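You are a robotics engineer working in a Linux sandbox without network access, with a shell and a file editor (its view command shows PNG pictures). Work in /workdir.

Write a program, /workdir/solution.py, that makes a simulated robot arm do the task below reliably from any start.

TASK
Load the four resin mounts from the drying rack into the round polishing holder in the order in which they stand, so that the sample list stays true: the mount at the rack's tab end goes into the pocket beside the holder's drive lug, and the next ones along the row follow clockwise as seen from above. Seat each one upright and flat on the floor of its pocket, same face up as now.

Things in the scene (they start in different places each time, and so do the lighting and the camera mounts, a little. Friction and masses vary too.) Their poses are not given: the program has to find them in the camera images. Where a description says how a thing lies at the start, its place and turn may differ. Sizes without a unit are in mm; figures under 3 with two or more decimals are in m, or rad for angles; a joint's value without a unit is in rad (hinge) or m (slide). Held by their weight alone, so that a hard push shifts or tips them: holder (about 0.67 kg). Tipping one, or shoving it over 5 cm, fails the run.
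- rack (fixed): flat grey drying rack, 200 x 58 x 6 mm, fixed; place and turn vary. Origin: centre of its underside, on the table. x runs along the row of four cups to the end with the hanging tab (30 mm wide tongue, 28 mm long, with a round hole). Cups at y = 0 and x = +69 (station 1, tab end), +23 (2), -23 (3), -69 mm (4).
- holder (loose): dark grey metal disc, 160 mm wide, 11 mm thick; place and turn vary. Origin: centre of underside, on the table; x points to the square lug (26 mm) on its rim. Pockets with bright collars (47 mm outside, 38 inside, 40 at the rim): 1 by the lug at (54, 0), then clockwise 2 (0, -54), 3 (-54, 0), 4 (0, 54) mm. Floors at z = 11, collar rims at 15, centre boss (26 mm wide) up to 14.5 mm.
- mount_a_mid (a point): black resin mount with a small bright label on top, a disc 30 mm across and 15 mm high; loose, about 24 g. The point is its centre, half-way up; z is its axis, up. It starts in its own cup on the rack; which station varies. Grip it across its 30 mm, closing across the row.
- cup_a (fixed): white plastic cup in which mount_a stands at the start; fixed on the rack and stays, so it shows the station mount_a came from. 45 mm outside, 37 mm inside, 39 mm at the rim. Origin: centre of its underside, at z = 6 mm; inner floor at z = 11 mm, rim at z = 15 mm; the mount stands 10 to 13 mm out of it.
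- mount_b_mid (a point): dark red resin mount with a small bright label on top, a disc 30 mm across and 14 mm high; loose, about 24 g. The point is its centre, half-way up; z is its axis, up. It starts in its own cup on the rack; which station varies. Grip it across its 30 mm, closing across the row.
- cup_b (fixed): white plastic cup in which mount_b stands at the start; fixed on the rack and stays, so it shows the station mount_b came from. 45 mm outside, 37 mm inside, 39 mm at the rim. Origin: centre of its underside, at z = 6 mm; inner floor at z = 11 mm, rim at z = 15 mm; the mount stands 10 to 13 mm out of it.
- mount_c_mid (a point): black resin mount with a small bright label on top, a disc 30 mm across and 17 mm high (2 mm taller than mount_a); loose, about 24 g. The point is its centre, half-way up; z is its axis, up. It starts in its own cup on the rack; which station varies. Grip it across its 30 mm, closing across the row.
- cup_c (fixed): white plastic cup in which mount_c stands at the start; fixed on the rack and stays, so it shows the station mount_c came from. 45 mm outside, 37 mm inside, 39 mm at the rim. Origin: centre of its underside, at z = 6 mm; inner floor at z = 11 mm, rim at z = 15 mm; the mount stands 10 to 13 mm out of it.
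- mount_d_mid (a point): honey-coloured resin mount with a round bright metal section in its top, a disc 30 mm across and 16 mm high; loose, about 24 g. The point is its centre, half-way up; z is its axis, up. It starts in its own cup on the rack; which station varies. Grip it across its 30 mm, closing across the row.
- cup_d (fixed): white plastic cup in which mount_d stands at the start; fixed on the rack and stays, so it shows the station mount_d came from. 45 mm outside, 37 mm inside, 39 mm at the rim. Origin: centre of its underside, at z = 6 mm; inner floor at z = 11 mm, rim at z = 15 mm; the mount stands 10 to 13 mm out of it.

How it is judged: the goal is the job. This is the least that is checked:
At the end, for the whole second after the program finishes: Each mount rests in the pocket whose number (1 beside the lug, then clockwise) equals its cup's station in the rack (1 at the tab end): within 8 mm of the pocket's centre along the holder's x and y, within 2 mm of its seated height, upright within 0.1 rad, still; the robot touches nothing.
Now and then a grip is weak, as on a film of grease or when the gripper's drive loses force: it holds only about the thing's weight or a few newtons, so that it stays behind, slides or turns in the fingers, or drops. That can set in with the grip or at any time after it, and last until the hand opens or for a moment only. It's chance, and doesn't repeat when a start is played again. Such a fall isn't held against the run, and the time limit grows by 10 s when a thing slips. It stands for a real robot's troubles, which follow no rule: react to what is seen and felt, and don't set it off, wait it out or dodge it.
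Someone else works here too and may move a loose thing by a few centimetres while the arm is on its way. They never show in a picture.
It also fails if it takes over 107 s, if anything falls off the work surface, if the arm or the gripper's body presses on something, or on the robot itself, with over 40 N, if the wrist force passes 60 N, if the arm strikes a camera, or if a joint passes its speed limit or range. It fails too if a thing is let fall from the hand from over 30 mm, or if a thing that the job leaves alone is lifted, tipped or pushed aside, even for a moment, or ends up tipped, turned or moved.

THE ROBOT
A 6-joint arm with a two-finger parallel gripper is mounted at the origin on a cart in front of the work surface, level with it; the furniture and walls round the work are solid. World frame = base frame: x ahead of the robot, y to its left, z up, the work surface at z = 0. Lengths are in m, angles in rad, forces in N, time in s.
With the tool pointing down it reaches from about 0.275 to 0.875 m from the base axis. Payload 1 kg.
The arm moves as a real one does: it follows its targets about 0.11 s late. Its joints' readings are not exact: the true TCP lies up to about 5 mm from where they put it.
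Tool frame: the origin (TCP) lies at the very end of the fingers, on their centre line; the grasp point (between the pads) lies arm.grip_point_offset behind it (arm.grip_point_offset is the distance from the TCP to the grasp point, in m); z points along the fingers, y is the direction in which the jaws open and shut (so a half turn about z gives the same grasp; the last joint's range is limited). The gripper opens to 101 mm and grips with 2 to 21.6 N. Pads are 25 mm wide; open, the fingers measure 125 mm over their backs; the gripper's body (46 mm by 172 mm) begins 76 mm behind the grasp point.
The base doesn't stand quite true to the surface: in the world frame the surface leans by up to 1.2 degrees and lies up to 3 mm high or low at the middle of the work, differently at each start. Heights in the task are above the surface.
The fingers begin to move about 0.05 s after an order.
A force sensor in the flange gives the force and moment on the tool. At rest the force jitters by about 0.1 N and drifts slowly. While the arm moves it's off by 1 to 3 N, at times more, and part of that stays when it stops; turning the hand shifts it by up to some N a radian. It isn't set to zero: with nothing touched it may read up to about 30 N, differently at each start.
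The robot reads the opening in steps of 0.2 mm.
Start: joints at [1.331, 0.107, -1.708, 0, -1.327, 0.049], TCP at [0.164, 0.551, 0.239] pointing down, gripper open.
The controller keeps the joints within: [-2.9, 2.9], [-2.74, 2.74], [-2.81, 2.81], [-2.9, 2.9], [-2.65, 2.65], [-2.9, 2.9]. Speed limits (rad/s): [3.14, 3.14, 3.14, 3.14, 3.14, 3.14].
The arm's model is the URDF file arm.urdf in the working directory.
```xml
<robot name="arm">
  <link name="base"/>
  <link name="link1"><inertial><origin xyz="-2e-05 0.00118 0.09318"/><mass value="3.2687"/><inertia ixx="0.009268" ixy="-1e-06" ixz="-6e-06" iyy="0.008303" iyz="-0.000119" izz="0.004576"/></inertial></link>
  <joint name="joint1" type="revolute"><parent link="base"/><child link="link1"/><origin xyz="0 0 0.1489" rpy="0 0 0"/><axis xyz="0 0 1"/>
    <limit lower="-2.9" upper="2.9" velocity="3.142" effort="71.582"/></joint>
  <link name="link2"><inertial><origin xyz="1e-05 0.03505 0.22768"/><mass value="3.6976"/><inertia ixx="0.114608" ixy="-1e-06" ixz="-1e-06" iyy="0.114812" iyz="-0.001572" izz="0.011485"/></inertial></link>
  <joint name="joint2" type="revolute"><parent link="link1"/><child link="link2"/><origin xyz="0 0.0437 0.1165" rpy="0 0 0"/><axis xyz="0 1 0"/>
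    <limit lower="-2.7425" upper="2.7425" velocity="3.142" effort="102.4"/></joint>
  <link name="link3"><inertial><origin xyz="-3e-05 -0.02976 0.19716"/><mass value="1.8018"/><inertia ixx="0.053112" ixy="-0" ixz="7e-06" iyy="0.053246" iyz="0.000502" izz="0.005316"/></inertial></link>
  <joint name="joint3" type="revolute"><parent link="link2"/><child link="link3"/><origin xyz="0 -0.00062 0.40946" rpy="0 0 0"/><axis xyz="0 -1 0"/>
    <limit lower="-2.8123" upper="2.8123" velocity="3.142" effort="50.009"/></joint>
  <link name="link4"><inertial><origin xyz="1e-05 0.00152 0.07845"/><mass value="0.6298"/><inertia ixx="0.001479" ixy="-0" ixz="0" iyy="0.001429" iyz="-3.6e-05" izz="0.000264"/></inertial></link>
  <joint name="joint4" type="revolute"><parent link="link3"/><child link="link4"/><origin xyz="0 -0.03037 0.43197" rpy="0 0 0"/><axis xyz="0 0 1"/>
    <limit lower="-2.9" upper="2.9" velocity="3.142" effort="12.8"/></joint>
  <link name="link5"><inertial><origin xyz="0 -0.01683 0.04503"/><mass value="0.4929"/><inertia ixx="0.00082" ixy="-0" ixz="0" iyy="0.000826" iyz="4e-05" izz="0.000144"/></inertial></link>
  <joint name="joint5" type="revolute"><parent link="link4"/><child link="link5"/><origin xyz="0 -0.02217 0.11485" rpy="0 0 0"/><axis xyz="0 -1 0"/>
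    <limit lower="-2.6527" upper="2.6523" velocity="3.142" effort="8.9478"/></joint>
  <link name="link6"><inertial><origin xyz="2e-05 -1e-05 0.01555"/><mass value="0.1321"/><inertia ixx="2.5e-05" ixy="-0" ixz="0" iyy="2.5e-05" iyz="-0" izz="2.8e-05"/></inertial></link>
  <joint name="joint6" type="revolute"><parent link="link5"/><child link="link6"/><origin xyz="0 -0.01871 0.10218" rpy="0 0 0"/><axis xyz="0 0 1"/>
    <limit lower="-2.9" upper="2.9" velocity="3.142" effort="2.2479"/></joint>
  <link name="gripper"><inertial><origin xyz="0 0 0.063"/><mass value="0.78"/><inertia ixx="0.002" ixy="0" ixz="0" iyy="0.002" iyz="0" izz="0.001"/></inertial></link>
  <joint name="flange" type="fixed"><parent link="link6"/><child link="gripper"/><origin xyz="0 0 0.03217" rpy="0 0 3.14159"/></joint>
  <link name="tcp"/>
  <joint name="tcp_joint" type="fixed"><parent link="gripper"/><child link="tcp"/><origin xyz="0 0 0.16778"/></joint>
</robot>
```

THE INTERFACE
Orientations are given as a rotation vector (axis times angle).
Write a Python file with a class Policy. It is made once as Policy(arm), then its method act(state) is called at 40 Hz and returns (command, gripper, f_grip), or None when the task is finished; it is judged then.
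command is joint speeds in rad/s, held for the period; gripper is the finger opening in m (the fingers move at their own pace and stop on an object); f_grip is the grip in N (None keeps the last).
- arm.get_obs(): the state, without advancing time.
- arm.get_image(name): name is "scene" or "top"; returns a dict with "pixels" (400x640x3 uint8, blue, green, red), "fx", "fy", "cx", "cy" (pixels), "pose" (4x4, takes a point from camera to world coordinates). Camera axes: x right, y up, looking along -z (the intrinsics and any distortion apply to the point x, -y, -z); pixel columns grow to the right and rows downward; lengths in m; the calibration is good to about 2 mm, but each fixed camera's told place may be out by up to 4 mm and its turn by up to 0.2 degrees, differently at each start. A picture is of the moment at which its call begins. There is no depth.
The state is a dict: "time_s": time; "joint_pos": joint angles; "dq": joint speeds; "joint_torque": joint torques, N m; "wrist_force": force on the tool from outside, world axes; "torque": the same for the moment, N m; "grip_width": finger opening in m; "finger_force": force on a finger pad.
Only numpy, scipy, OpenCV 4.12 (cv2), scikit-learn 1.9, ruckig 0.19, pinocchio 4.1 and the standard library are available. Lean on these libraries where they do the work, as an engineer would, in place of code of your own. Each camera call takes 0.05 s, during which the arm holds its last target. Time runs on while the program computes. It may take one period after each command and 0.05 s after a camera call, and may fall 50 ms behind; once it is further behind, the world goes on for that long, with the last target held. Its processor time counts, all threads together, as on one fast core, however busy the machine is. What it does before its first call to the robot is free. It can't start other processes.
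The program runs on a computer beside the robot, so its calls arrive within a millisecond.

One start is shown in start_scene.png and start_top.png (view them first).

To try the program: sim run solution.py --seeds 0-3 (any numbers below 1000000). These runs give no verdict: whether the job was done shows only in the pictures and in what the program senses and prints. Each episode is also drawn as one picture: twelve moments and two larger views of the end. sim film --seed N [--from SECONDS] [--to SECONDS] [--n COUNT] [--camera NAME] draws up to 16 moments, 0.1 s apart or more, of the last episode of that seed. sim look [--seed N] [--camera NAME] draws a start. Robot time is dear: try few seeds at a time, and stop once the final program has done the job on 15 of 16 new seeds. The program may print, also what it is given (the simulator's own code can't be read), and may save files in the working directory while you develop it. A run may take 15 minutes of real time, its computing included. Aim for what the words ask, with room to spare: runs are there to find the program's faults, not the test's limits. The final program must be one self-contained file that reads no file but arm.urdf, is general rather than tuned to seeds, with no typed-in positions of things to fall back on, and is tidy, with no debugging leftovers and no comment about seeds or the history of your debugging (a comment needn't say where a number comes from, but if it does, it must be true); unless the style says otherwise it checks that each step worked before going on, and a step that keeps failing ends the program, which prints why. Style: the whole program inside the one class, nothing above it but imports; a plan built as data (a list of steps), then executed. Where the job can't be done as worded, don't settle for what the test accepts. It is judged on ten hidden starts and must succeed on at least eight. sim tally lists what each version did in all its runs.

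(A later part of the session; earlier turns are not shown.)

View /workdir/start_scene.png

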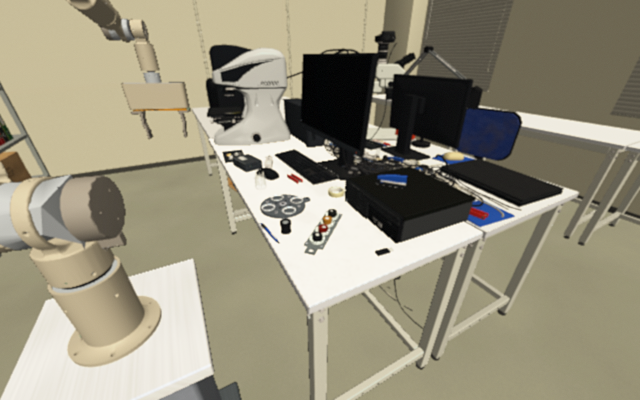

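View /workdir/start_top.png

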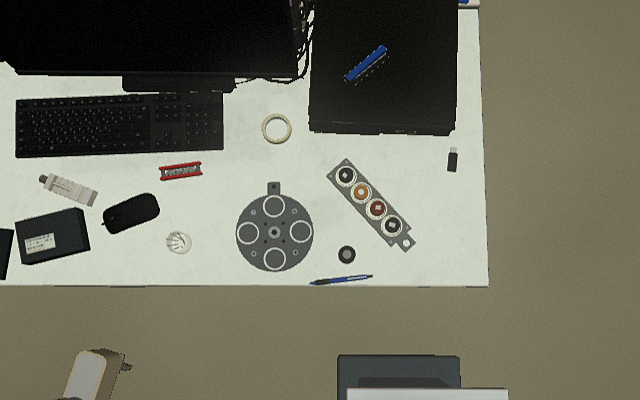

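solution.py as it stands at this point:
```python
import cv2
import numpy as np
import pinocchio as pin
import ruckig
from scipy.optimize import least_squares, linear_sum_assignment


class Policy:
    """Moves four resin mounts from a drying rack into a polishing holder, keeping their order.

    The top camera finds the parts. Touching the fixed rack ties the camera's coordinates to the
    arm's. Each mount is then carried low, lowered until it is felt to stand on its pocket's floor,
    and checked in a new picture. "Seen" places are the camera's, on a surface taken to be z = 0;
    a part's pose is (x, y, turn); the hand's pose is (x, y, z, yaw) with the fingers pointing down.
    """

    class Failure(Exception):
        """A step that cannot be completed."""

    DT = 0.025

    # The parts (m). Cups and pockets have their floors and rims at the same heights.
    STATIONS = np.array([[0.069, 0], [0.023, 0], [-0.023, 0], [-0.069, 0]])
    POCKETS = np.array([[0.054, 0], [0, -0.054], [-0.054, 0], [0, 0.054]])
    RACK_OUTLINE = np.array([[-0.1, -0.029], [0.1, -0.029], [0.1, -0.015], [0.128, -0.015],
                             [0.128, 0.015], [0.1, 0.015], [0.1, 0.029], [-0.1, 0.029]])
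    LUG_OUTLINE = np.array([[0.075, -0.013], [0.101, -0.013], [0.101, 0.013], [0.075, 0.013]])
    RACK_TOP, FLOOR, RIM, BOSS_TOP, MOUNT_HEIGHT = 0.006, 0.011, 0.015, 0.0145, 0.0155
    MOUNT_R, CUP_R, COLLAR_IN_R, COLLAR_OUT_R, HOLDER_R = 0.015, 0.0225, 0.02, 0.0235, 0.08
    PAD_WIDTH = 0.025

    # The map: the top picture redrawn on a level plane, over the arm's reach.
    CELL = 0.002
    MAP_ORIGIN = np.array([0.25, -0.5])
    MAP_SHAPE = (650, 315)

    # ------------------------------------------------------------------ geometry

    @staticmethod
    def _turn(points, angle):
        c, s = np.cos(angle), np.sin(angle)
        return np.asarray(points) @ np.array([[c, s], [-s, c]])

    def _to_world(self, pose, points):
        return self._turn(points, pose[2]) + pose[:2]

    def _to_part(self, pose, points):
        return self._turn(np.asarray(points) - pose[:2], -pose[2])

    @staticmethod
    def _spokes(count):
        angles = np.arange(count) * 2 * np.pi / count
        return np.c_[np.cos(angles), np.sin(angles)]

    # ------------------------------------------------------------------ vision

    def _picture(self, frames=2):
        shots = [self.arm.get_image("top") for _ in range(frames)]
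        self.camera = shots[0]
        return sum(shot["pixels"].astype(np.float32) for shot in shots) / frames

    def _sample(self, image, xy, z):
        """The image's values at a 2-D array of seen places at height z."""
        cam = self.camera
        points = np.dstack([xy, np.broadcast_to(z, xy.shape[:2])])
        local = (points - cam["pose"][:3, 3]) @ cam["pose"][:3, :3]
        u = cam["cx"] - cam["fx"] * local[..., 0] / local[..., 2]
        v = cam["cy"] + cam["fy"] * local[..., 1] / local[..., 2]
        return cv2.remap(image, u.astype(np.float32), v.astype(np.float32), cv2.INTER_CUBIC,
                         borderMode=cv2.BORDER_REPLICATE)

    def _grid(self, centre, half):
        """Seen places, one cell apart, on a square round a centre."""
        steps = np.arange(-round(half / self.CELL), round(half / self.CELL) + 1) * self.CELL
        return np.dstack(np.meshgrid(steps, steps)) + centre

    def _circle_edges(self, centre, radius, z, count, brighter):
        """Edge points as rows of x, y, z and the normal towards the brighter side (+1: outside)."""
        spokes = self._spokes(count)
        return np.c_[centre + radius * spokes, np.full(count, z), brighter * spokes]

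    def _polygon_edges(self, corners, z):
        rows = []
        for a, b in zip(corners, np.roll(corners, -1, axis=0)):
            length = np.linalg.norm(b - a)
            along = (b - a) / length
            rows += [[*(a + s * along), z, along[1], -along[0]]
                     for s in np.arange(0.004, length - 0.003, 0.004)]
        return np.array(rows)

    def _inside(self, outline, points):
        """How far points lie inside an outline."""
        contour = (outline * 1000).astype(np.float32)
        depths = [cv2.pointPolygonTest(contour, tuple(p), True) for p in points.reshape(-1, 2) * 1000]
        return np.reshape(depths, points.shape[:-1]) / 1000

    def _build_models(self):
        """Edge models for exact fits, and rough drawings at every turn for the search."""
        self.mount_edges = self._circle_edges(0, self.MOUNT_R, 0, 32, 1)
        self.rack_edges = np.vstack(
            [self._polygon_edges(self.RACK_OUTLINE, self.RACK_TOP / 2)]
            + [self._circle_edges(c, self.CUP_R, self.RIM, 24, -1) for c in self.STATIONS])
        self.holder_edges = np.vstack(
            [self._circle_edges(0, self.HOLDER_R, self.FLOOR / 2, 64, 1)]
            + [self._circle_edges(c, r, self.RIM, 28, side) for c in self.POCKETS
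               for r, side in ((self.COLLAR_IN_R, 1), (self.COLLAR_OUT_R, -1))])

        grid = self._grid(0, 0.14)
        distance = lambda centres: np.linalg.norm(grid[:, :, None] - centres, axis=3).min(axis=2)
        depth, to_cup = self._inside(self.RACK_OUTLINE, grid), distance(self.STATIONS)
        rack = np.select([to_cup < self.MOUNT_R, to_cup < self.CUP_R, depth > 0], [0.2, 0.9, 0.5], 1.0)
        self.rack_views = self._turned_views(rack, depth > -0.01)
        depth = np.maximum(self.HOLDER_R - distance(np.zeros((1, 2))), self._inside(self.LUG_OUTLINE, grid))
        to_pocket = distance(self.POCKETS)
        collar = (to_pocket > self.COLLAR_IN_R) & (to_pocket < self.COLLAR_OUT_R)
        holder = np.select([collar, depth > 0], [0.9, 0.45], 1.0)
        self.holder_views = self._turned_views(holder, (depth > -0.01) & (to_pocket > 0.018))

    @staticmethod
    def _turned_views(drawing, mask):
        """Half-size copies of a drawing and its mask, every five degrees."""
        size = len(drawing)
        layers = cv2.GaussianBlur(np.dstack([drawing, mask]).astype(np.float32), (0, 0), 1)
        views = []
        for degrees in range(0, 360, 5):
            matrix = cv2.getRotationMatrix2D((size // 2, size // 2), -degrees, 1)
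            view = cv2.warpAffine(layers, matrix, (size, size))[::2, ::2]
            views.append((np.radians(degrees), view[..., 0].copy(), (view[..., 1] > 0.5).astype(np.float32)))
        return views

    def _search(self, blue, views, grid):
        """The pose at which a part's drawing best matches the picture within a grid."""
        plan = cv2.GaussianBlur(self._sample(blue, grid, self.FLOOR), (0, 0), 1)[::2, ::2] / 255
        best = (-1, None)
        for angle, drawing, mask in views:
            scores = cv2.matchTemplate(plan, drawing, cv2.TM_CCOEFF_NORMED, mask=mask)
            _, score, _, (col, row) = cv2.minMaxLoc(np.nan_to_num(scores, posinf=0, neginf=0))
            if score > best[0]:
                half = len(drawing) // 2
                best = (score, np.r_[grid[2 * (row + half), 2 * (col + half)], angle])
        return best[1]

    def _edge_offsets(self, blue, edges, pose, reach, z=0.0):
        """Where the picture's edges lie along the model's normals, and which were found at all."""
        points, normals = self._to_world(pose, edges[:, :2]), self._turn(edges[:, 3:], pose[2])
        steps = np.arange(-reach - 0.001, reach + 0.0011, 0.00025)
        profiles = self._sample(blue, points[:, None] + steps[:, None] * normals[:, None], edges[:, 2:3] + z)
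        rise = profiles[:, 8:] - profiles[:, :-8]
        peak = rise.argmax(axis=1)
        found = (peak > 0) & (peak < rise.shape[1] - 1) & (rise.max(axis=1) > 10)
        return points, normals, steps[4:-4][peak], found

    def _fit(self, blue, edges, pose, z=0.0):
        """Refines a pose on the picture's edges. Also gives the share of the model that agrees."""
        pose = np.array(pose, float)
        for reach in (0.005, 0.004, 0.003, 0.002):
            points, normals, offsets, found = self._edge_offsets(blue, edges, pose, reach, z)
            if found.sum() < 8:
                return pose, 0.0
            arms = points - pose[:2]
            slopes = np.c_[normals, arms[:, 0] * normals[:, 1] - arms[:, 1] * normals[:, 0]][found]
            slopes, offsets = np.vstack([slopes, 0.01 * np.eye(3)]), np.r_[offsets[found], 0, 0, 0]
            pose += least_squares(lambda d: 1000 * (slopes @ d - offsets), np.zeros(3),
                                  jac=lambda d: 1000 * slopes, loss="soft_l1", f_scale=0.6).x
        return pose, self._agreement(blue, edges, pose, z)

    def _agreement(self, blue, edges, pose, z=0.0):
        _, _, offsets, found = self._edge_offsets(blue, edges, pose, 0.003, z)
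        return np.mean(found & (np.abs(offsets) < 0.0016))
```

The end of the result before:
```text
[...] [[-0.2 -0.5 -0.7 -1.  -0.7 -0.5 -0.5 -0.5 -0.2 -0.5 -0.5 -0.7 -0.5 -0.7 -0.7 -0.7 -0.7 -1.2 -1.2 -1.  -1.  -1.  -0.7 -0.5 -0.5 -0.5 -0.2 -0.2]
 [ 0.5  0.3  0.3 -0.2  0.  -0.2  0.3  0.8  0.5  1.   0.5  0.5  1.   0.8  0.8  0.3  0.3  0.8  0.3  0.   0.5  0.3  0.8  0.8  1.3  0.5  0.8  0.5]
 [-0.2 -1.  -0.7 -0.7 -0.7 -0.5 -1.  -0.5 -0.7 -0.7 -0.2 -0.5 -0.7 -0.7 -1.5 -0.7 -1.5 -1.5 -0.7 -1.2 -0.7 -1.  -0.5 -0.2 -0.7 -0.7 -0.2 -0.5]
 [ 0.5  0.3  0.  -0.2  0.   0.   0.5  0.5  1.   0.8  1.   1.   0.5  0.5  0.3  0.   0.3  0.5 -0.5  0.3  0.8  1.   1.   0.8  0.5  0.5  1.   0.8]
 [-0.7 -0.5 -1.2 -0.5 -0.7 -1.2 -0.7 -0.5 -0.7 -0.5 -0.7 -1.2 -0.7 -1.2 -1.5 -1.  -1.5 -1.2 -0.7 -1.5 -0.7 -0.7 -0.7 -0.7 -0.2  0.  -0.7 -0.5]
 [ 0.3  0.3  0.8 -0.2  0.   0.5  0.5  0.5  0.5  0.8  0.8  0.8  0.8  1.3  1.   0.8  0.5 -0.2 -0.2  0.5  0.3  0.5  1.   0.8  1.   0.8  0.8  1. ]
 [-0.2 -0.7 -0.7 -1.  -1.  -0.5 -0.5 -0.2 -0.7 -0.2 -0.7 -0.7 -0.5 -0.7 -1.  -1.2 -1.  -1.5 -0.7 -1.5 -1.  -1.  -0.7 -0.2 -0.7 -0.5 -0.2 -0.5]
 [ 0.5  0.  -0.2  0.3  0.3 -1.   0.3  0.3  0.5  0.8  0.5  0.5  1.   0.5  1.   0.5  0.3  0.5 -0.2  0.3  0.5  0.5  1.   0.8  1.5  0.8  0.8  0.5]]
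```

```bash
cd /workdir; cat > solution.py <<'E'
import cv2
import numpy as np
import pinocchio as pin
import ruckig
from scipy.optimize import least_squares, linear_sum_assignment


class Policy:
    """Moves four resin mounts from a drying rack into a polishing holder, keeping their order.

    The top camera finds the parts. Touching the fixed rack ties the camera's coordinates to the
    arm's. Each mount is then carried low, lowered until it is felt to stand on its pocket's floor,
    and checked in a new picture.

    "Seen" places are the camera's, on a surface taken to be z = 0. A part's pose is (x, y, turn).
    The hand's pose is (x, y, z, yaw), fingers down, with the jaws closing across the yaw direction.
    Methods that move the robot are generators which yield one command per control period.
    """

    class Failure(Exception):
        """An attempt at a step that did not work."""

    DT = 0.025
    ATTEMPTS = 4

    # The parts (m). Cups and pockets have their floors and rims at the same heights.
    STATIONS = np.array([[0.069, 0], [0.023, 0], [-0.023, 0], [-0.069, 0]])
    POCKETS = np.array([[0.054, 0], [0, -0.054], [-0.054, 0], [0, 0.054]])
    RACK_OUTLINE = np.array([[-0.1, -0.029], [0.1, -0.029], [0.1, -0.015], [0.128, -0.015],
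                             [0.128, 0.015], [0.1, 0.015], [0.1, 0.029], [-0.1, 0.029]])
    LUG_OUTLINE = np.array([[0.075, -0.013], [0.101, -0.013], [0.101, 0.013], [0.075, 0.013]])
    TAB_SPOT = np.array([0.117, 0])
    RACK_TOP, FLOOR, RIM, BOSS_TOP, MOUNT_HEIGHT = 0.006, 0.011, 0.015, 0.0145, 0.0155
    MOUNT_R, CUP_R, COLLAR_IN_R, COLLAR_OUT_R, HOLDER_R = 0.015, 0.0225, 0.019, 0.0235, 0.08

    # The hand (m, N). Heights are the fingertips', above the surface.
    PAD_WIDTH = 0.025
    OPEN, GRIP_FORCE, LIGHT_FORCE = 0.041, 18.0, 5.0
    RIM_GAP = 0.0015
    LOW, HIGH = 0.043, 0.095
    TOUCH_FORCE, TOUCH_SPEED = 3.5, 0.008
    FAST, GENTLE = (0.6, 2.0, 12.0), (0.3, 1.0, 8.0)  # speed, acceleration, jerk

    # The top picture is redrawn on level planes with cells of this size (m), over the arm's reach.
    CELL = 0.002
    MAP_X, MAP_Y = (0.25, 0.88), (-0.4, 0.8)

    def __init__(self, arm):
        self.arm = arm
        self.model = pin.buildModelFromUrdf("arm.urdf")
        self.data = self.model.createData()
        self.tcp = self.model.getFrameId("tcp")
        self._build_models()
        self.heights = []  # (seen place, height of the surface that the arm felt there)
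        self.matches = []  # (seen place, the same place as the arm found it)
        self.plan = [("find the parts", self._find_parts, ()),
                     ("feel the holder's height", self._feel_holder, ()),
                     ("calibrate on the rack", self._calibrate, ()),
                     *[(f"load mount {i + 1}", self._load, (i,)) for i in range(4)],
                     ("check the holder", self._check_all, ())]
        self.commands = self._execute()

    def act(self, state):
        self.state = state
        return next(self.commands, None)

    # ------------------------------------------------------------------ the plan

    def _execute(self):
        self.joints = self.state["joint_pos"].copy()
        self.hand = self._measured_hand()
        self.opening, self.force = self.state["grip_width"], self.LIGHT_FORCE
        for name, step, arguments in self.plan:
            for _ in range(self.ATTEMPTS):
                try:
                    yield from step(*arguments)
                    self._report(f"{name}: done")
                    break
                except self.Failure as failure:
                    self._report(f"{name}: {failure}")
                    yield from self._withdraw()
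            else:
                self._report(f"stopping: could not {name} in {self.ATTEMPTS} attempts")
                return

    def _report(self, text):
        print(f"{self.state['time_s']:6.1f} s  {text}")

    def _find_parts(self):
        yield from self._wait(0.05)
        self.first_picture = picture = self._picture(4)
        self.rack = self._locate("rack", picture, self.rack_views, self.rack_edges, self.map)
        self.holder = self._locate("holder", picture, self.holder_views, self.holder_edges, self.map)
        found = [self._mount_near(picture, cup) for cup in self._to_world(self.rack, self.STATIONS)]
        if any(place is None for place in found):
            raise self.Failure("a cup shows no mount")
        self.mounts = np.array(found)
        self.colours = np.array([self._mount_colour(picture, place) for place in found])
        self._map_clutter(picture)
        self.surveyed = True

    def _feel_holder(self):
        """Learns the surface's height under the holder, so that floors can be told from rims."""
        yield from self._survey()
        spot = self.holder[:2]
        self.opening = 0.0
        yield from self._travel(spot, self._yaw_for(self.rack[2], spot), self.LOW)
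        self._confirm_holder()
        contact = yield from self._touch_down(self.BOSS_TOP, 0.014)
        yield from self._rise(self.LOW)
        self._confirm_holder()
        self.heights.append((spot, contact - self.BOSS_TOP))

    def _calibrate(self):
        """Finds the first cup with the fingers: its height, then along the row, then across it."""
        along, across = self._turn(np.eye(2), self.rack[2])
        tab, cup = self._to_world(self.rack, [self.TAB_SPOT, self.STATIONS[0]])
        self.opening = 0.0
        yield from self._travel(tab, self._yaw_for(self.rack[2], tab), self.LOW)
        surface = (yield from self._touch_down(self.RACK_TOP, 0.014)) - self.RACK_TOP
        level = surface + self.RACK_TOP + 0.003
        yield from self._move(z=level)

        contact = yield from self._touch(np.r_[-along, 0], 0.028)
        if contact is None:
            raise self.Failure("did not feel the first cup")
        centre = contact[:2] - along * (self.CUP_R + self.PAD_WIDTH / 2)
        yield from self._move(xy=contact[:2] + 0.004 * along)

        yield from self._jaws(2 * self.CUP_R + 0.022)
        yield from self._move(xy=centre)
        yield from self._wait(0.2)
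        centre = centre + across * (yield from self._caliper(across, 2 * self.CUP_R))
        yield from self._jaws(2 * self.CUP_R + 0.022)
        yield from self._move(z=surface + self.RIM + 0.005)
        error = centre - self._to_arm(cup)
        if np.linalg.norm(error) > 0.018:
            raise self.Failure("the cup was felt too far from where it was seen")
        self.heights.append((tab, surface))
        self.matches.append((cup, centre))
        self._report(f"camera-to-arm offset {np.round(1000 * error, 1)} mm")

    def _load(self, index):
        """Takes a mount from wherever it lies to its pocket, and sees that it got there."""
        yield from self._survey()
        if self._seated(index):
            return
        yield from self._pick(index)
        released = yield from self._place(index)
        self.mounts[index] = self._to_world(self.holder, self.POCKETS[index])
        holder = self.holder
        self.surveyed = False
        yield from self._survey()
        if not self._seated(index):
            raise self.Failure("the mount is not seen in its pocket")
        in_holder = self._to_part(self.holder, self.mounts[index])
        self.matches.append((self._to_world(holder, in_holder), released))
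        self._report(f"seen {np.round(1000 * (in_holder - self.POCKETS[index]), 1)} mm off centre")

    def _check_all(self):
        self.surveyed = False
        for index in range(4):
            yield from self._load(index)
        if not all(self._seated(index) for index in range(4)):
            raise self.Failure("a mount has left its pocket")

    def _seated(self, index):
        pocket = self._to_world(self.holder, self.POCKETS[index])
        return np.linalg.norm(self.mounts[index] - pocket) < self.COLLAR_IN_R - self.MOUNT_R + 0.0005

    # ------------------------------------------------------------------ handling a mount

    def _pick(self, index):
        place = self.mounts[index]
        support = self._support(place)
        self.opening = self.OPEN
        yield from self._travel(place, self._grasp_yaw(index), self.LOW)
        surface = self._surface(place)
        yield from self._move(z=surface + self.RIM + 0.005)
        contact = yield from self._touch([0, 0, -1], self.RIM + 0.003 - support)
        tips = surface + support + self.RIM - self.FLOOR + self.RIM_GAP
        if contact is not None:
            if contact[2] > surface + self.RIM + 0.004:
                raise self.Failure("the fingers landed on something")
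            tips = max(tips, contact[2] + self.RIM_GAP)
            if np.linalg.norm(self._to_part(self.rack, place) - self.STATIONS, axis=1).min() < 0.0045:
                tips = contact[2] + self.RIM_GAP
                self.heights.append((place, contact[2] - self.RIM))
        yield from self._move(z=tips)
        yield from self._jaws(0.0, self.LIGHT_FORCE)
        self.force = self.GRIP_FORCE
        yield from self._wait(0.15)
        self._report(f"grip {self.state['grip_width']:.4f} {self.state['finger_force']:.1f}")
        self.carrying = index
        self._check_grip()
        yield from self._rise(self.LOW)

    def _place(self, index):
        """Seats the held mount and lets go. Gives the hand's place at that moment."""
        pocket = self._to_world(self.holder, self.POCKETS[index])
        yield from self._travel(pocket, self.hand[3], self.LOW)
        self._confirm_holder()
        seated = self._surface(pocket) + self.RIM + self.RIM_GAP
        yield from self._move(z=seated + 0.007)
        contact = yield from self._touch([0, 0, -1], 0.011)
        self._report(f"contact {None if contact is None else 1000*(contact[2]-seated)}")
        self.carrying = None
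        yield from self._jaws(self.OPEN)
        released = self._measured_hand()[:2]
        yield from self._rise(self.LOW)
        return released

    def _check_grip(self):
        if self.carrying is not None and self.state["grip_width"] < 2 * self.MOUNT_R - 0.008:
            self.mounts[self.carrying] = self._measured_hand()[:2]
            self.carrying = None
            raise self.Failure("the mount is not in the fingers")

    def _support(self, place):
        """The height of what lies under a seen place."""
        on_rack = self._to_part(self.rack, place)
        if (np.linalg.norm(place - self.holder[:2]) < self.HOLDER_R
                or np.linalg.norm(on_rack - self.STATIONS, axis=1).min() < self.CUP_R):
            return self.FLOOR
        return self.RACK_TOP if self._inside(self.RACK_OUTLINE, on_rack) > 0 else 0.0

    def _grasp_yaw(self, index):
        return self._yaw_for(self.rack[2], self.mounts[index])

    @staticmethod
    def _yaw_for(direction, place):
        """Of the two equal grasps, the one that keeps the last joint nearer its middle."""
        middle = np.arctan2(place[1], place[0])
        return middle + (direction - middle + np.pi / 2) % np.pi - np.pi / 2

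    def _withdraw(self):
        self.surveyed = False
        yield from self._rise(self.HIGH)

    # ------------------------------------------------------------------ from camera to arm

    @staticmethod
    def _interpolate(places, values, place, spread, slope, noise):
        """Gaussian-process estimate of a nearly linear field from a few noisy values."""
        if not len(places):
            return 0.0
        points = np.vstack([places, place]) - np.mean(places, axis=0)
        kernel = spread ** 2 + slope ** 2 * points @ points.T
        return kernel[-1, :-1] @ np.linalg.solve(kernel[:-1, :-1] + noise ** 2 * np.eye(len(places)), values)

    def _surface(self, place):
        places, values = [p for p, _ in self.heights], [z for _, z in self.heights]
        return self._interpolate(places, values, place, 0.01, 0.015, 0.0004)

    def _to_arm(self, place):
        """The arm's coordinates for a seen place."""
        eye = self.camera["pose"][:3, 3]
        on_surface = lambda p: p + (eye[:2] - p) * self._surface(p) / eye[2]
        places, errors = [p for p, _ in self.matches], [a - on_surface(p) for p, a in self.matches]
        return on_surface(place) + self._interpolate(places, errors, place, 0.01, 0.008, 0.0008)

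    # ------------------------------------------------------------------ motion

    def _measured_hand(self):
        pin.framesForwardKinematics(self.model, self.data, self.state["joint_pos"])
        frame = self.data.oMf[self.tcp]
        return np.r_[frame.translation, np.arctan2(frame.rotation[1, 0], frame.rotation[0, 0])]

    def _tick(self):
        """Steers the joints' targets to the wanted hand pose for one period."""
        c, s = np.cos(self.hand[3]), np.sin(self.hand[3])
        rotation = np.array([[c, s, 0], [s, -c, 0], [0, 0, -1]])
        joints = self.joints.copy()
        for _ in range(3):
            jacobian = pin.computeFrameJacobian(self.model, self.data, joints, self.tcp, pin.LOCAL_WORLD_ALIGNED)
            frame = pin.updateFramePlacement(self.model, self.data, self.tcp)
            error = np.r_[self.hand[:3] - frame.translation, pin.log3(rotation @ frame.rotation.T)]
            joints += np.linalg.solve(jacobian, error)
        speeds = (joints - self.joints) / self.DT
        speeds /= max(1, np.abs(speeds).max() / 2.4)
        self.joints += speeds * self.DT
        yield speeds, self.opening, self.force
        self._check_grip()

    def _wait(self, seconds):
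        for _ in range(round(seconds / self.DT)):
            yield from self._tick()

    def _move(self, xy=None, z=None, yaw=None):
        """A straight, jerk-limited move of the hand."""
        start, goal = self.hand.copy(), self.hand.copy()
        for part, value in ((slice(0, 2), xy), (2, z), (3, yaw)):
            if value is not None:
                goal[part] = value
        length = max(np.linalg.norm((goal - start)[:3]), 0.35 * abs(goal[3] - start[3]), 1e-6)
        request, path = ruckig.InputParameter(1), ruckig.Trajectory(1)
        request.current_position, request.target_position = [0.0], [length]
        limits = self.FAST if self.carrying is None else self.GENTLE
        request.max_velocity, request.max_acceleration, request.max_jerk = ([limit] for limit in limits)
        ruckig.Ruckig(1).calculate(request, path)
        for time in np.arange(self.DT, path.duration + self.DT, self.DT):
            self.hand = start + (goal - start) * path.at_time(min(time, path.duration))[0][0] / length
            yield from self._tick()

    def _rise(self, height):
        yield from self._move(z=max(self.hand[2], self._surface(self.hand[:2]) + height))

    def _travel(self, place, yaw, height):
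        """Brings the hand over a seen place."""
        goal = self._to_arm(place)
        if np.linalg.norm(goal - self.hand[:2]) < 0.015 and abs(yaw - self.hand[3]) < 0.1:
            yield from self._move(xy=goal, yaw=yaw)
            return
        yield from self._rise(self.HIGH)
        yield from self._move(xy=goal, z=self._surface(place) + self.HIGH, yaw=yaw)
        yield from self._move(z=self._surface(place) + height)

    def _jaws(self, opening, force=None):
        """Orders an opening and waits until the fingers have stopped."""
        self.opening, self.force = opening, force or self.force
        widths = []
        while len(widths) < 6 or (np.ptp(widths[-3:]) > 0.0003 and len(widths) < 80):
            yield from self._tick()
            widths.append(self.state["grip_width"])

    def _resting_force(self):
        readings = []
        for _ in range(4):
            yield from self._tick()
            readings.append(self.state["wrist_force"])
        return np.mean(readings, axis=0)

    def _touch(self, direction, distance):
        """Creeps on until something resists. Gives the hand's position there, or None."""
        direction = np.asarray(direction, float)
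        yield from self._wait(0.1)
        zero = yield from self._resting_force()
        for _ in range(round(distance / self.TOUCH_SPEED / self.DT)):
            self.hand[:3] += direction * self.TOUCH_SPEED * self.DT
            yield from self._tick()
            if (zero - self.state["wrist_force"]) @ direction > self.TOUCH_FORCE:
                contact = self._measured_hand()[:3]
                self.hand[:3] += direction * ((contact - self.hand[:3]) @ direction)
                yield from self._tick()
                return contact
        return None

    def _touch_down(self, height, doubt):
        """Feels for a top face of known height under the hand. Gives the hand's z there."""
        yield from self._move(z=self._surface(self.hand[:2]) + height + doubt)
        contact = yield from self._touch([0, 0, -1], 2 * doubt)
        if contact is None:
            raise self.Failure("felt nothing under the fingers")
        return contact[2]

    def _caliper(self, across, width):
        """Closes lightly on a fixed part of known width. Gives its offset along the jaws."""
        zero = yield from self._resting_force()
        yield from self._jaws(0.0, self.LIGHT_FORCE)
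        push = ((yield from self._resting_force()) - zero) @ across
        self._report(f"caliper {self.state['grip_width']:.4f} {push:.2f}")
        return np.sign(push) * (self.state["grip_width"] - width) / 2

    # ------------------------------------------------------------------ geometry

    @staticmethod
    def _turn(points, angle):
        c, s = np.cos(angle), np.sin(angle)
        return np.asarray(points) @ np.array([[c, s], [-s, c]])

    def _to_world(self, pose, points):
        return self._turn(points, pose[2]) + pose[:2]

    def _to_part(self, pose, points):
        return self._turn(np.asarray(points) - pose[:2], -pose[2])

    @staticmethod
    def _spokes(count):
        angles = np.arange(count) * 2 * np.pi / count
        return np.c_[np.cos(angles), np.sin(angles)]

    @staticmethod
    def _inside(outline, points):
        """How far points lie inside an outline."""
        contour = (outline * 1000).astype(np.float32)
        depths = [cv2.pointPolygonTest(contour, tuple(p), True) for p in points.reshape(-1, 2) * 1000]
        return np.reshape(depths, points.shape[:-1]) / 1000

    def _grid(self, centre, half):
        """Seen places, one cell apart, on a square round a centre."""
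        steps = np.arange(-round(half / self.CELL), round(half / self.CELL) + 1) * self.CELL
        return np.dstack(np.meshgrid(steps, steps)) + centre

    # ------------------------------------------------------------------ models of the parts' looks

    def _circle_edges(self, centre, radius, heights, count, brighter):
        """Edge points as rows: x, y, the normal towards the brighter side (+1: outside), and the
        heights of the wall's foot and top."""
        spokes = self._spokes(count)
        return np.c_[centre + radius * spokes, brighter * spokes, np.tile(heights, (count, 1))]

    @staticmethod
    def _polygon_edges(corners, heights):
        rows = []
        for a, b in zip(corners, np.roll(corners, -1, axis=0)):
            length = np.linalg.norm(b - a)
            along = (b - a) / length
            rows += [[*(a + s * along), along[1], -along[0], *heights]
                     for s in np.arange(0.004, length - 0.003, 0.004)]
        return np.array(rows)

    def _build_models(self):
        """Edge models for exact fits, and rough drawings at every turn for the search."""
        self.carrying = None
        self.map = np.dstack(np.meshgrid(np.arange(*self.MAP_X, self.CELL), np.arange(*self.MAP_Y, self.CELL)))
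        rim = (self.RIM, self.RIM)
        self.mount_edges = self._circle_edges(0, self.MOUNT_R, (0, self.MOUNT_HEIGHT), 32, 1)
        self.rack_edges = np.vstack(
            [self._polygon_edges(self.RACK_OUTLINE, (0, self.RACK_TOP))]
            + [self._circle_edges(c, self.CUP_R, rim, 24, -1) for c in self.STATIONS])
        self.holder_edges = np.vstack(
            [self._circle_edges(0, self.HOLDER_R, (0, self.FLOOR), 64, 1)]
            + [self._circle_edges(c, r, rim, 28, side) for c in self.POCKETS
               for r, side in ((self.COLLAR_IN_R, 1), (self.COLLAR_OUT_R, -1))])

        grid = self._grid(0, 0.14)
        distance = lambda centres: np.linalg.norm(grid[:, :, None] - centres, axis=3).min(axis=2)
        depth, to_cup = self._inside(self.RACK_OUTLINE, grid), distance(self.STATIONS)
        rack = np.select([to_cup < self.MOUNT_R, to_cup < self.CUP_R, depth > 0], [0.2, 0.9, 0.5], 1.0)
        self.rack_views = self._turned_views(rack, depth > -0.01)
        depth = np.maximum(self.HOLDER_R - distance(np.zeros((1, 2))), self._inside(self.LUG_OUTLINE, grid))
        to_pocket = distance(self.POCKETS)
        collar = (to_pocket > self.COLLAR_IN_R) & (to_pocket < self.COLLAR_OUT_R)
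        holder = np.select([collar, depth > 0], [0.9, 0.45], 1.0)
        self.holder_views = self._turned_views(holder, (depth > -0.01) & (to_pocket > 0.018))

    @staticmethod
    def _turned_views(drawing, mask):
        """Half-size copies of a drawing and its mask, every five degrees."""
        size = len(drawing)
        layers = cv2.GaussianBlur(np.dstack([drawing, mask]).astype(np.float32), (0, 0), 1)
        views = []
        for degrees in range(0, 360, 5):
            matrix = cv2.getRotationMatrix2D((size // 2, size // 2), -degrees, 1)
            view = cv2.warpAffine(layers, matrix, (size, size))[::2, ::2]
            views.append((np.radians(degrees), view[..., 0].copy(), (view[..., 1] > 0.5).astype(np.float32)))
        return views

    # ------------------------------------------------------------------ vision

    def _picture(self, frames):
        shots = [self.arm.get_image("top") for _ in range(frames)]
        self.camera = shots[0]
        return sum(shot["pixels"].astype(np.float32) for shot in shots) / frames

    def _sample(self, image, xy, z):
        """The image's values at a 2-D array of seen places at height z."""
        cam = self.camera
        points = np.dstack([xy, np.broadcast_to(z, xy.shape[:2])])
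        local = (points - cam["pose"][:3, 3]) @ cam["pose"][:3, :3]
        u = cam["cx"] - cam["fx"] * local[..., 0] / local[..., 2]
        v = cam["cy"] + cam["fy"] * local[..., 1] / local[..., 2]
        return cv2.remap(image, u.astype(np.float32), v.astype(np.float32), cv2.INTER_CUBIC,
                         borderMode=cv2.BORDER_REPLICATE)

    def _search(self, image, views, grid):
        """The pose at which a part's drawing best matches the image within a grid."""
        plan = cv2.GaussianBlur(self._sample(image, grid, self.FLOOR), (0, 0), 1)[::2, ::2] / 255
        best = (-np.inf, None)
        for angle, drawing, mask in views:
            scores = cv2.matchTemplate(plan, drawing, cv2.TM_CCOEFF_NORMED, mask=mask)
            _, score, _, (col, row) = cv2.minMaxLoc(np.nan_to_num(scores, posinf=0, neginf=0))
            if score > best[0]:
                half = len(drawing) // 2
                best = (score, np.r_[grid[2 * (row + half), 2 * (col + half)], angle])
        return best[1]

    def _edge_offsets(self, image, edges, pose, reach, base):
        """Where the image's edges lie along the model's normals, and which were found at all."""
        points, normals = self._to_world(pose, edges[:, :2]), self._turn(edges[:, 2:4], pose[2])
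        facing = np.sum(normals * (self.camera["pose"][:2, 3] - points), axis=1) > 0
        z = base + np.where(facing, edges[:, 4], edges[:, 5])
        steps = np.arange(-reach - 0.001, reach + 0.0011, 0.00025)
        profiles = self._sample(image, points[:, None] + steps[:, None] * normals[:, None], z[:, None])
        rise = profiles[:, 8:] - profiles[:, :-8]
        peak = rise.argmax(axis=1)
        found = (peak > 0) & (peak < rise.shape[1] - 1) & (rise.max(axis=1) > 10)
        return points, normals, steps[4:-4][peak], found

    def _agreement(self, image, edges, pose, base=0.0):
        """The share of a model's edge points that the image bears out."""
        _, _, offsets, found = self._edge_offsets(image, edges, pose, 0.003, base)
        return np.mean(found & (np.abs(offsets) < 0.0016))

    def _fit(self, image, edges, pose, base=0.0):
        """Refines a pose on the image's edges. Also gives the agreement."""
        pose = np.array(pose, float)
        for reach in (0.005, 0.004, 0.003, 0.002):
            points, normals, offsets, found = self._edge_offsets(image, edges, pose, reach, base)
            arms = points - pose[:2]
            slopes = np.c_[normals, arms[:, 0] * normals[:, 1] - arms[:, 1] * normals[:, 0]][found]
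            slopes, offsets = np.vstack([slopes, 0.01 * np.eye(3)]), np.r_[offsets[found], 0, 0, 0]
            pose += least_squares(lambda d: slopes @ d - 1000 * offsets, np.zeros(3),
                                  jac=lambda d: slopes.copy(), loss="soft_l1", f_scale=0.6).x / 1000
        return pose, self._agreement(image, edges, pose, base)

    def _locate(self, name, picture, views, edges, grid):
        grey = cv2.cvtColor(picture, cv2.COLOR_BGR2GRAY)
        pose, agreement = self._fit(grey, edges, self._search(grey, views, grid))
        if agreement < 0.55:
            raise self.Failure(f"cannot make out the {name}")
        return pose

    def _mount_near(self, picture, guess):
        """The exact place of a mount within a few mm of a guess, or None. All are dark in blue."""
        pose, agreement = self._fit(picture[..., 0].copy(), self.mount_edges, np.r_[guess, 0], self._support(guess))
        return pose[:2] if agreement > 0.55 else None

    def _mount_colour(self, picture, place):
        ring = place + 0.0115 * self._spokes(24)[None]
        return np.median(self._sample(picture, ring, self._support(place) + self.MOUNT_HEIGHT)[0], axis=0)

    def _map_clutter(self, picture):
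        pass

    def _confirm_holder(self):
        grey = cv2.cvtColor(self._picture(1), cv2.COLOR_BGR2GRAY)
        self._report(f"confirm {self._agreement(grey, self.holder_edges, self.holder):.2f}")

    def _survey(self):
        """Unless the last look still holds, moves the arm out of the view and finds the loose parts."""
        if self.surveyed:
            return
        eye = self.camera["pose"][:2, 3]
        lookout = 0.3 * eye / np.linalg.norm(eye)
        yield from self._rise(self.HIGH)
        yield from self._move(xy=lookout)
        yield from self._wait(0.05)
        picture = self._picture(2)
        self.holder = self._locate("holder", picture, self.holder_views, self.holder_edges, self._grid(self.holder[:2], 0.22))
        for i in range(4):
            p = self._mount_near(picture, self.mounts[i])
            if p is not None: self.mounts[i] = p
            else: self._report(f'missing {i}')
        self.surveyed = True
E
cat > dev.py <<'E'
import numpy as np, pickle, sys, os
ns={}
exec(open('/workdir/solution.py').read(),ns)
class Policy(ns['Policy']):
    def __init__(s,arm):
        super().__init__(arm); s.log=[]; s.pics=[]; s.msgs=[]
    def _report(s,t):
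        s.msgs.append((s.state['time_s'],t)); super()._report(t)
    def _picture(s,n):
        p=super()._picture(n); sc=s.arm.get_image('scene') if os.path.exists('/workdir/SCENE') else None
        s.pics.append((s.state['time_s'],p.round().astype('uint8'),s.camera['pose'],sc)); return p
    def act(s,st):
        try: r=super().act(st)
        except Exception:
            import traceback; traceback.print_exc(file=sys.stdout); r=None
        s.log.append(np.r_[st['time_s'],s.hand,s._measured_hand(),st['wrist_force'],st['torque'],st['grip_width'],st['finger_force'],st['joint_pos'],s.joints])
        if r is None or (st['time_s']>104 and not hasattr(s,'sv')):
            s.sv=1
            n=f"logs/{abs(s.log[0][9]):.3f}.pkl"; print(n)
            pickle.dump(dict(log=np.array(s.log),pics=s.pics,msgs=s.msgs,camera=s.camera,rack=s.rack,holder=s.holder,heights=s.heights,matches=s.matches),open(n,'wb'))
        return r
E
python3 - <<'E'
import pinocchio as pin,numpy as np
m=pin.buildModelFromUrdf('/workdir/arm.urdf');d=m.createData()
pin.framesForwardKinematics(m,d,np.array([1.331, 0.107, -1.708, 0, -1.327, 0.049]));print(d.oMf[m.getFrameId('tcp')])
E
```

```text
  R =
    0.284796     0.958588 -9.67467e-05
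    0.958588    -0.284796 -0.000395691
-0.000406858  1.99509e-05           -1
  p =  0.16374 0.551081 0.238176
```

```bash
cd /workdir; mkdir -p logs; touch SCENE; sim run dev.py --seeds 0
```

```text
seed 0: ran (15.47 s, 0.57 s of it while the program computed)
  peaks (forces smoothed over 0.04 s; joint_speed as a share of its limit): {'wrist_N': 5.71, 'joint_speed': 0.38}
  printed:
       0.1 s  find the parts: done
       2.9 s  confirm 0.34
       5.7 s  confirm 0.36
       5.7 s  feel the holder's height: done
    Traceback (most recent call last):
      File "/workdir/dev.py", line 13, in act
        try: r=super().act(st)
               ~~~~~~~~~~~^^^^
      File "<string>", line 65, in act
      File "<string>", line 76, in _execute
      File "<string>", line 133, in _calibrate
      File "<string>", line 360, in _caliper
    ValueError: matmul: Input operand 1 has a mismatch in its core dimension 0, with gufunc signature (n?,k),(k,m?)->(n?,m?) (size 2 is different from 3)
    logs/3.638.pkl
seed 0 drawn, picture: /workdir/pics/film_3_0.png
1 run
```

```bash
cd /workdir; sed -i 's/push = ((yield from self._resting_force()) - zero) @ across/push = ((yield from self._resting_force()) - zero)[:2] @ across/' solution.py
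cat > pl.py <<'E'
import pickle,sys,numpy as np,cv2
d=pickle.load(open(sys.argv[1],'rb'));L=d['log']
t0,t1=(float(sys.argv[2]),float(sys.argv[3])) if len(sys.argv)>2 else (0,200)
L=L[(L[:,0]>=t0)&(L[:,0]<=t1)];t=L[:,0]
rows=[('z cmd/meas mm',np.clip(L[:,[3,7]]*1000,-20,50)),('meas-cmd xyz',np.clip((L[:,5:8]-L[:,1:4])*1000,-3,3)),('F',L[:,9:12]-L[0,9:12]),('M',L[:,12:15]-L[0,12:15]),('w mm, ff',np.c_[np.clip(L[:,15]*1000,0,70),L[:,16]])]
W,H=1700,230;out=[]
for n,y in rows:
    im=np.full((H,W,3),255,np.uint8);lo,hi=y.min(),y.max()+1e-9
    X=lambda t_:(50+(t_-t[0])/(t[-1]-t[0])*(W-60));Y=lambda v:H-15-(v-lo)/(hi-lo)*(H-30)
    for g in np.linspace(lo,hi,6): cv2.line(im,(50,int(Y(g))),(W,int(Y(g))),(225,)*3);cv2.putText(im,f'{g:.2f}',(0,int(Y(g))),0,.4,(0,0,0))
    for g in np.arange(np.ceil(t[0]),t[-1],1 if t[-1]-t[0]<40 else 5): cv2.line(im,(int(X(g)),0),(int(X(g)),H),(225,)*3);cv2.putText(im,f'{g:.0f}',(int(X(g)),H-2),0,.4,(0,0,0))
    for k in range(y.shape[1]): cv2.polylines(im,[np.c_[X(t),Y(y[:,k])].astype(np.int32)],False,[(0,0,255),(0,160,0),(255,0,0)][k],1,cv2.LINE_AA)
    cv2.putText(im,n,(60,12),0,.5,(0,0,0));out.append(im)
cv2.imwrite('v.png',np.vstack(out))
E
python3 pl.py logs/3.638.pkl
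python3 -c "
import pickle,cv2,numpy as np
d=pickle.load(open('logs/3.638.pkl','rb'));print(d['heights'])
p=d['pics'][1];cv2.imwrite('v2.png',np.hstack([cv2.resize(p[1][100:400,200:520],None,fx=2.5,fy=2.5),cv2.resize(p[3]['pixels'][130:280,230:400],None,fx=5,fy=5)]))
np.set_printoptions(linewidth=200,suppress=True,precision=2)
L=d['log'];print(np.c_[L[:,0],(L[:,5:8]-L[:,1:4])*1000,L[:,7]*1000,L[:,9:12],L[:,15]*1000,L[:,16]][-50:])
"
```

View /workdir/v.png

View /workdir/v2.png

```text
[(array([0.53246609, 0.11435326]), np.float64(0.002586279274766774))]
[[ 12.95   0.78  -0.13   0.2   13.85  10.19   2.38 -10.79  66.82   0.  ]
 [ 12.97   0.73  -0.16   0.21  13.85  10.55   2.47 -10.74  66.82   0.  ]
 [ 13.     0.52  -0.27   0.21  13.86  10.62   2.33 -10.75  66.82   0.  ]
 [ 13.03  -0.01  -0.56   0.21  13.86  10.5    2.04 -10.74  67.04   0.  ]
 [ 13.05  -1.04  -1.12   0.21  13.85  10.55   2.29 -10.63  67.04   0.  ]
 [ 13.07  -2.73  -2.04   0.2   13.85  10.8    2.44 -10.92  67.04   0.  ]
 [ 13.1   -5.13  -3.38   0.2   13.85  10.65   2.62 -10.98  67.04   0.  ]
 [ 13.12  -8.13  -5.03   0.18  13.83  10.17   2.06 -10.24  67.04   0.  ]
 [ 13.15 -11.46  -6.78   0.09  13.73  10.24   1.66 -10.64  67.04   0.  ]
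 [ 13.18 -14.49  -8.23  -0.11  13.53   8.82   2.01 -10.31  67.04   0.  ]
 [ 13.2  -16.79  -9.28  -0.38  13.26   8.55   1.62 -10.45  67.04   0.  ]
 [ 13.22 -18.14  -9.94  -0.59  13.06   8.28   1.17 -10.96  67.04   0.  ]
 [ 13.25 -18.47 -10.17  -0.66  12.98   8.68   2.13 -11.49  67.04   0.  ]
 [ 13.28 -17.82  -9.89  -0.61  13.04   8.8    2.12 -12.16  67.04   0.  ]
 [ 13.3  -16.29  -9.05  -0.45  13.2   10.34   1.87 -11.83  67.04   0.  ]
 [ 13.32 -13.97  -7.71  -0.25  13.4   10.07   1.34 -10.84  67.04   0.  ]
 [ 13.35 -11.17  -6.06  -0.1   13.55  11.33   2.34 -10.24  67.04   0.  ]
 [ 13.38  -8.17  -4.36  -0.02  13.63  10.39   3.89 -11.58  67.04   0.  ]
 [ 13.4   -5.31  -2.8   -0.    13.64   9.94   3.13 -10.93  67.04   0.  ]
 [ 13.43  -2.95  -1.59  -0.04  13.61  10.85   3.78 -10.38  67.04   0.  ]
 [ 13.45  -1.35  -0.84  -0.1   13.54  10.08   3.62  -9.76  67.04   0.  ]
 [ 13.47  -0.45  -0.43  -0.19  13.46   9.84   2.64 -10.59  67.04   0.  ]
 [ 13.5   -0.13  -0.32  -0.31  13.34   9.91   2.79 -10.69  67.04   0.  ]
 [ 13.53  -0.14  -0.33  -0.42  13.23   9.64   2.75 -10.43  67.04   0.  ]
 [ 13.55  -0.29  -0.43  -0.57  13.07   9.57   2.8  -10.96  67.04   0.  ]
 [ 13.57  -0.42  -0.53  -0.67  12.98   9.77   1.92 -11.18  67.04   0.  ]
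 [ 13.6   -0.51  -0.64  -0.72  12.92   9.63   1.95 -10.87  67.04   0.  ]
 [ 13.62  -0.53  -0.69  -0.7   12.94   9.71   1.65 -11.1   67.04   0.  ]
 [ 13.65  -0.43  -0.66  -0.62  13.03   9.53   1.93 -11.24  67.04   0.  ]
 [ 13.68  -0.27  -0.56  -0.53  13.12   9.86   2.24 -10.75  67.04   0.  ]
 [ 13.7   -0.17  -0.5   -0.46  13.19  10.09   2.11 -10.87  67.04   0.  ]
 [ 13.72  -0.15  -0.47  -0.41  13.24   9.54   1.94 -10.85  67.04   0.  ]
 [ 13.75  -0.15  -0.5   -0.41  13.24   9.8    2.13 -10.83  67.04   0.  ]
 [ 13.78  -0.17  -0.54  -0.45  13.2    9.93   2.15 -10.79  67.04   0.  ]
 [ 13.8   -0.18  -0.58  -0.49  13.16   9.81   1.98 -10.74  67.04   0.  ]
 [ 13.82  -0.18  -0.6   -0.52  13.13   9.95   2.21 -10.85  65.93   0.  ]
 [ 13.85  -0.17  -0.62  -0.5   13.15   9.93   2.27 -10.79  63.94   0.  ]
 [ 13.88  -0.12  -0.6   -0.45  13.19   9.66   2.56 -10.61  61.27   0.  ]
 [ 13.9   -0.05  -0.57  -0.39  13.26   9.42   2.46 -10.54  58.16   0.  ]
 [ 13.93   0.05  -0.5   -0.33  13.32   9.63   1.97 -10.46  54.83   0.  ]
 [ 13.95   0.14  -0.45  -0.26  13.38   8.81   2.57 -10.66  51.5    0.  ]
 [ 13.97   0.2   -0.42  -0.2   13.45   8.77   2.47 -10.09  47.95   0.  ]
 [ 14.     0.54  -1.1   -0.13  13.52  11.64   0.66 -11.35  44.62   1.68]
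 [ 14.03   0.72  -1.45  -0.25  13.4   10.1    0.87  -9.52  43.51   5.12]
 [ 14.05   0.72  -1.43  -0.14  13.5    9.5    2.32 -12.47  43.51   5.  ]
 [ 14.07   0.7   -1.42  -0.22  13.42  10.62   1.08 -10.14  43.51   5.  ]
 [ 14.1    0.7   -1.42  -0.18  13.47  10.39   0.89 -11.16  43.51   5.  ]
 [ 14.12   0.72  -1.44  -0.19  13.45   9.94   1.86 -11.14  43.51   5.  ]
 [ 14.15   0.73  -1.44  -0.17  13.48   9.68   2.23 -11.35  43.51   5.  ]
 [ 14.18   0.71  -1.43  -0.2   13.45  10.09   1.42 -10.85  43.51   5.  ]]
```

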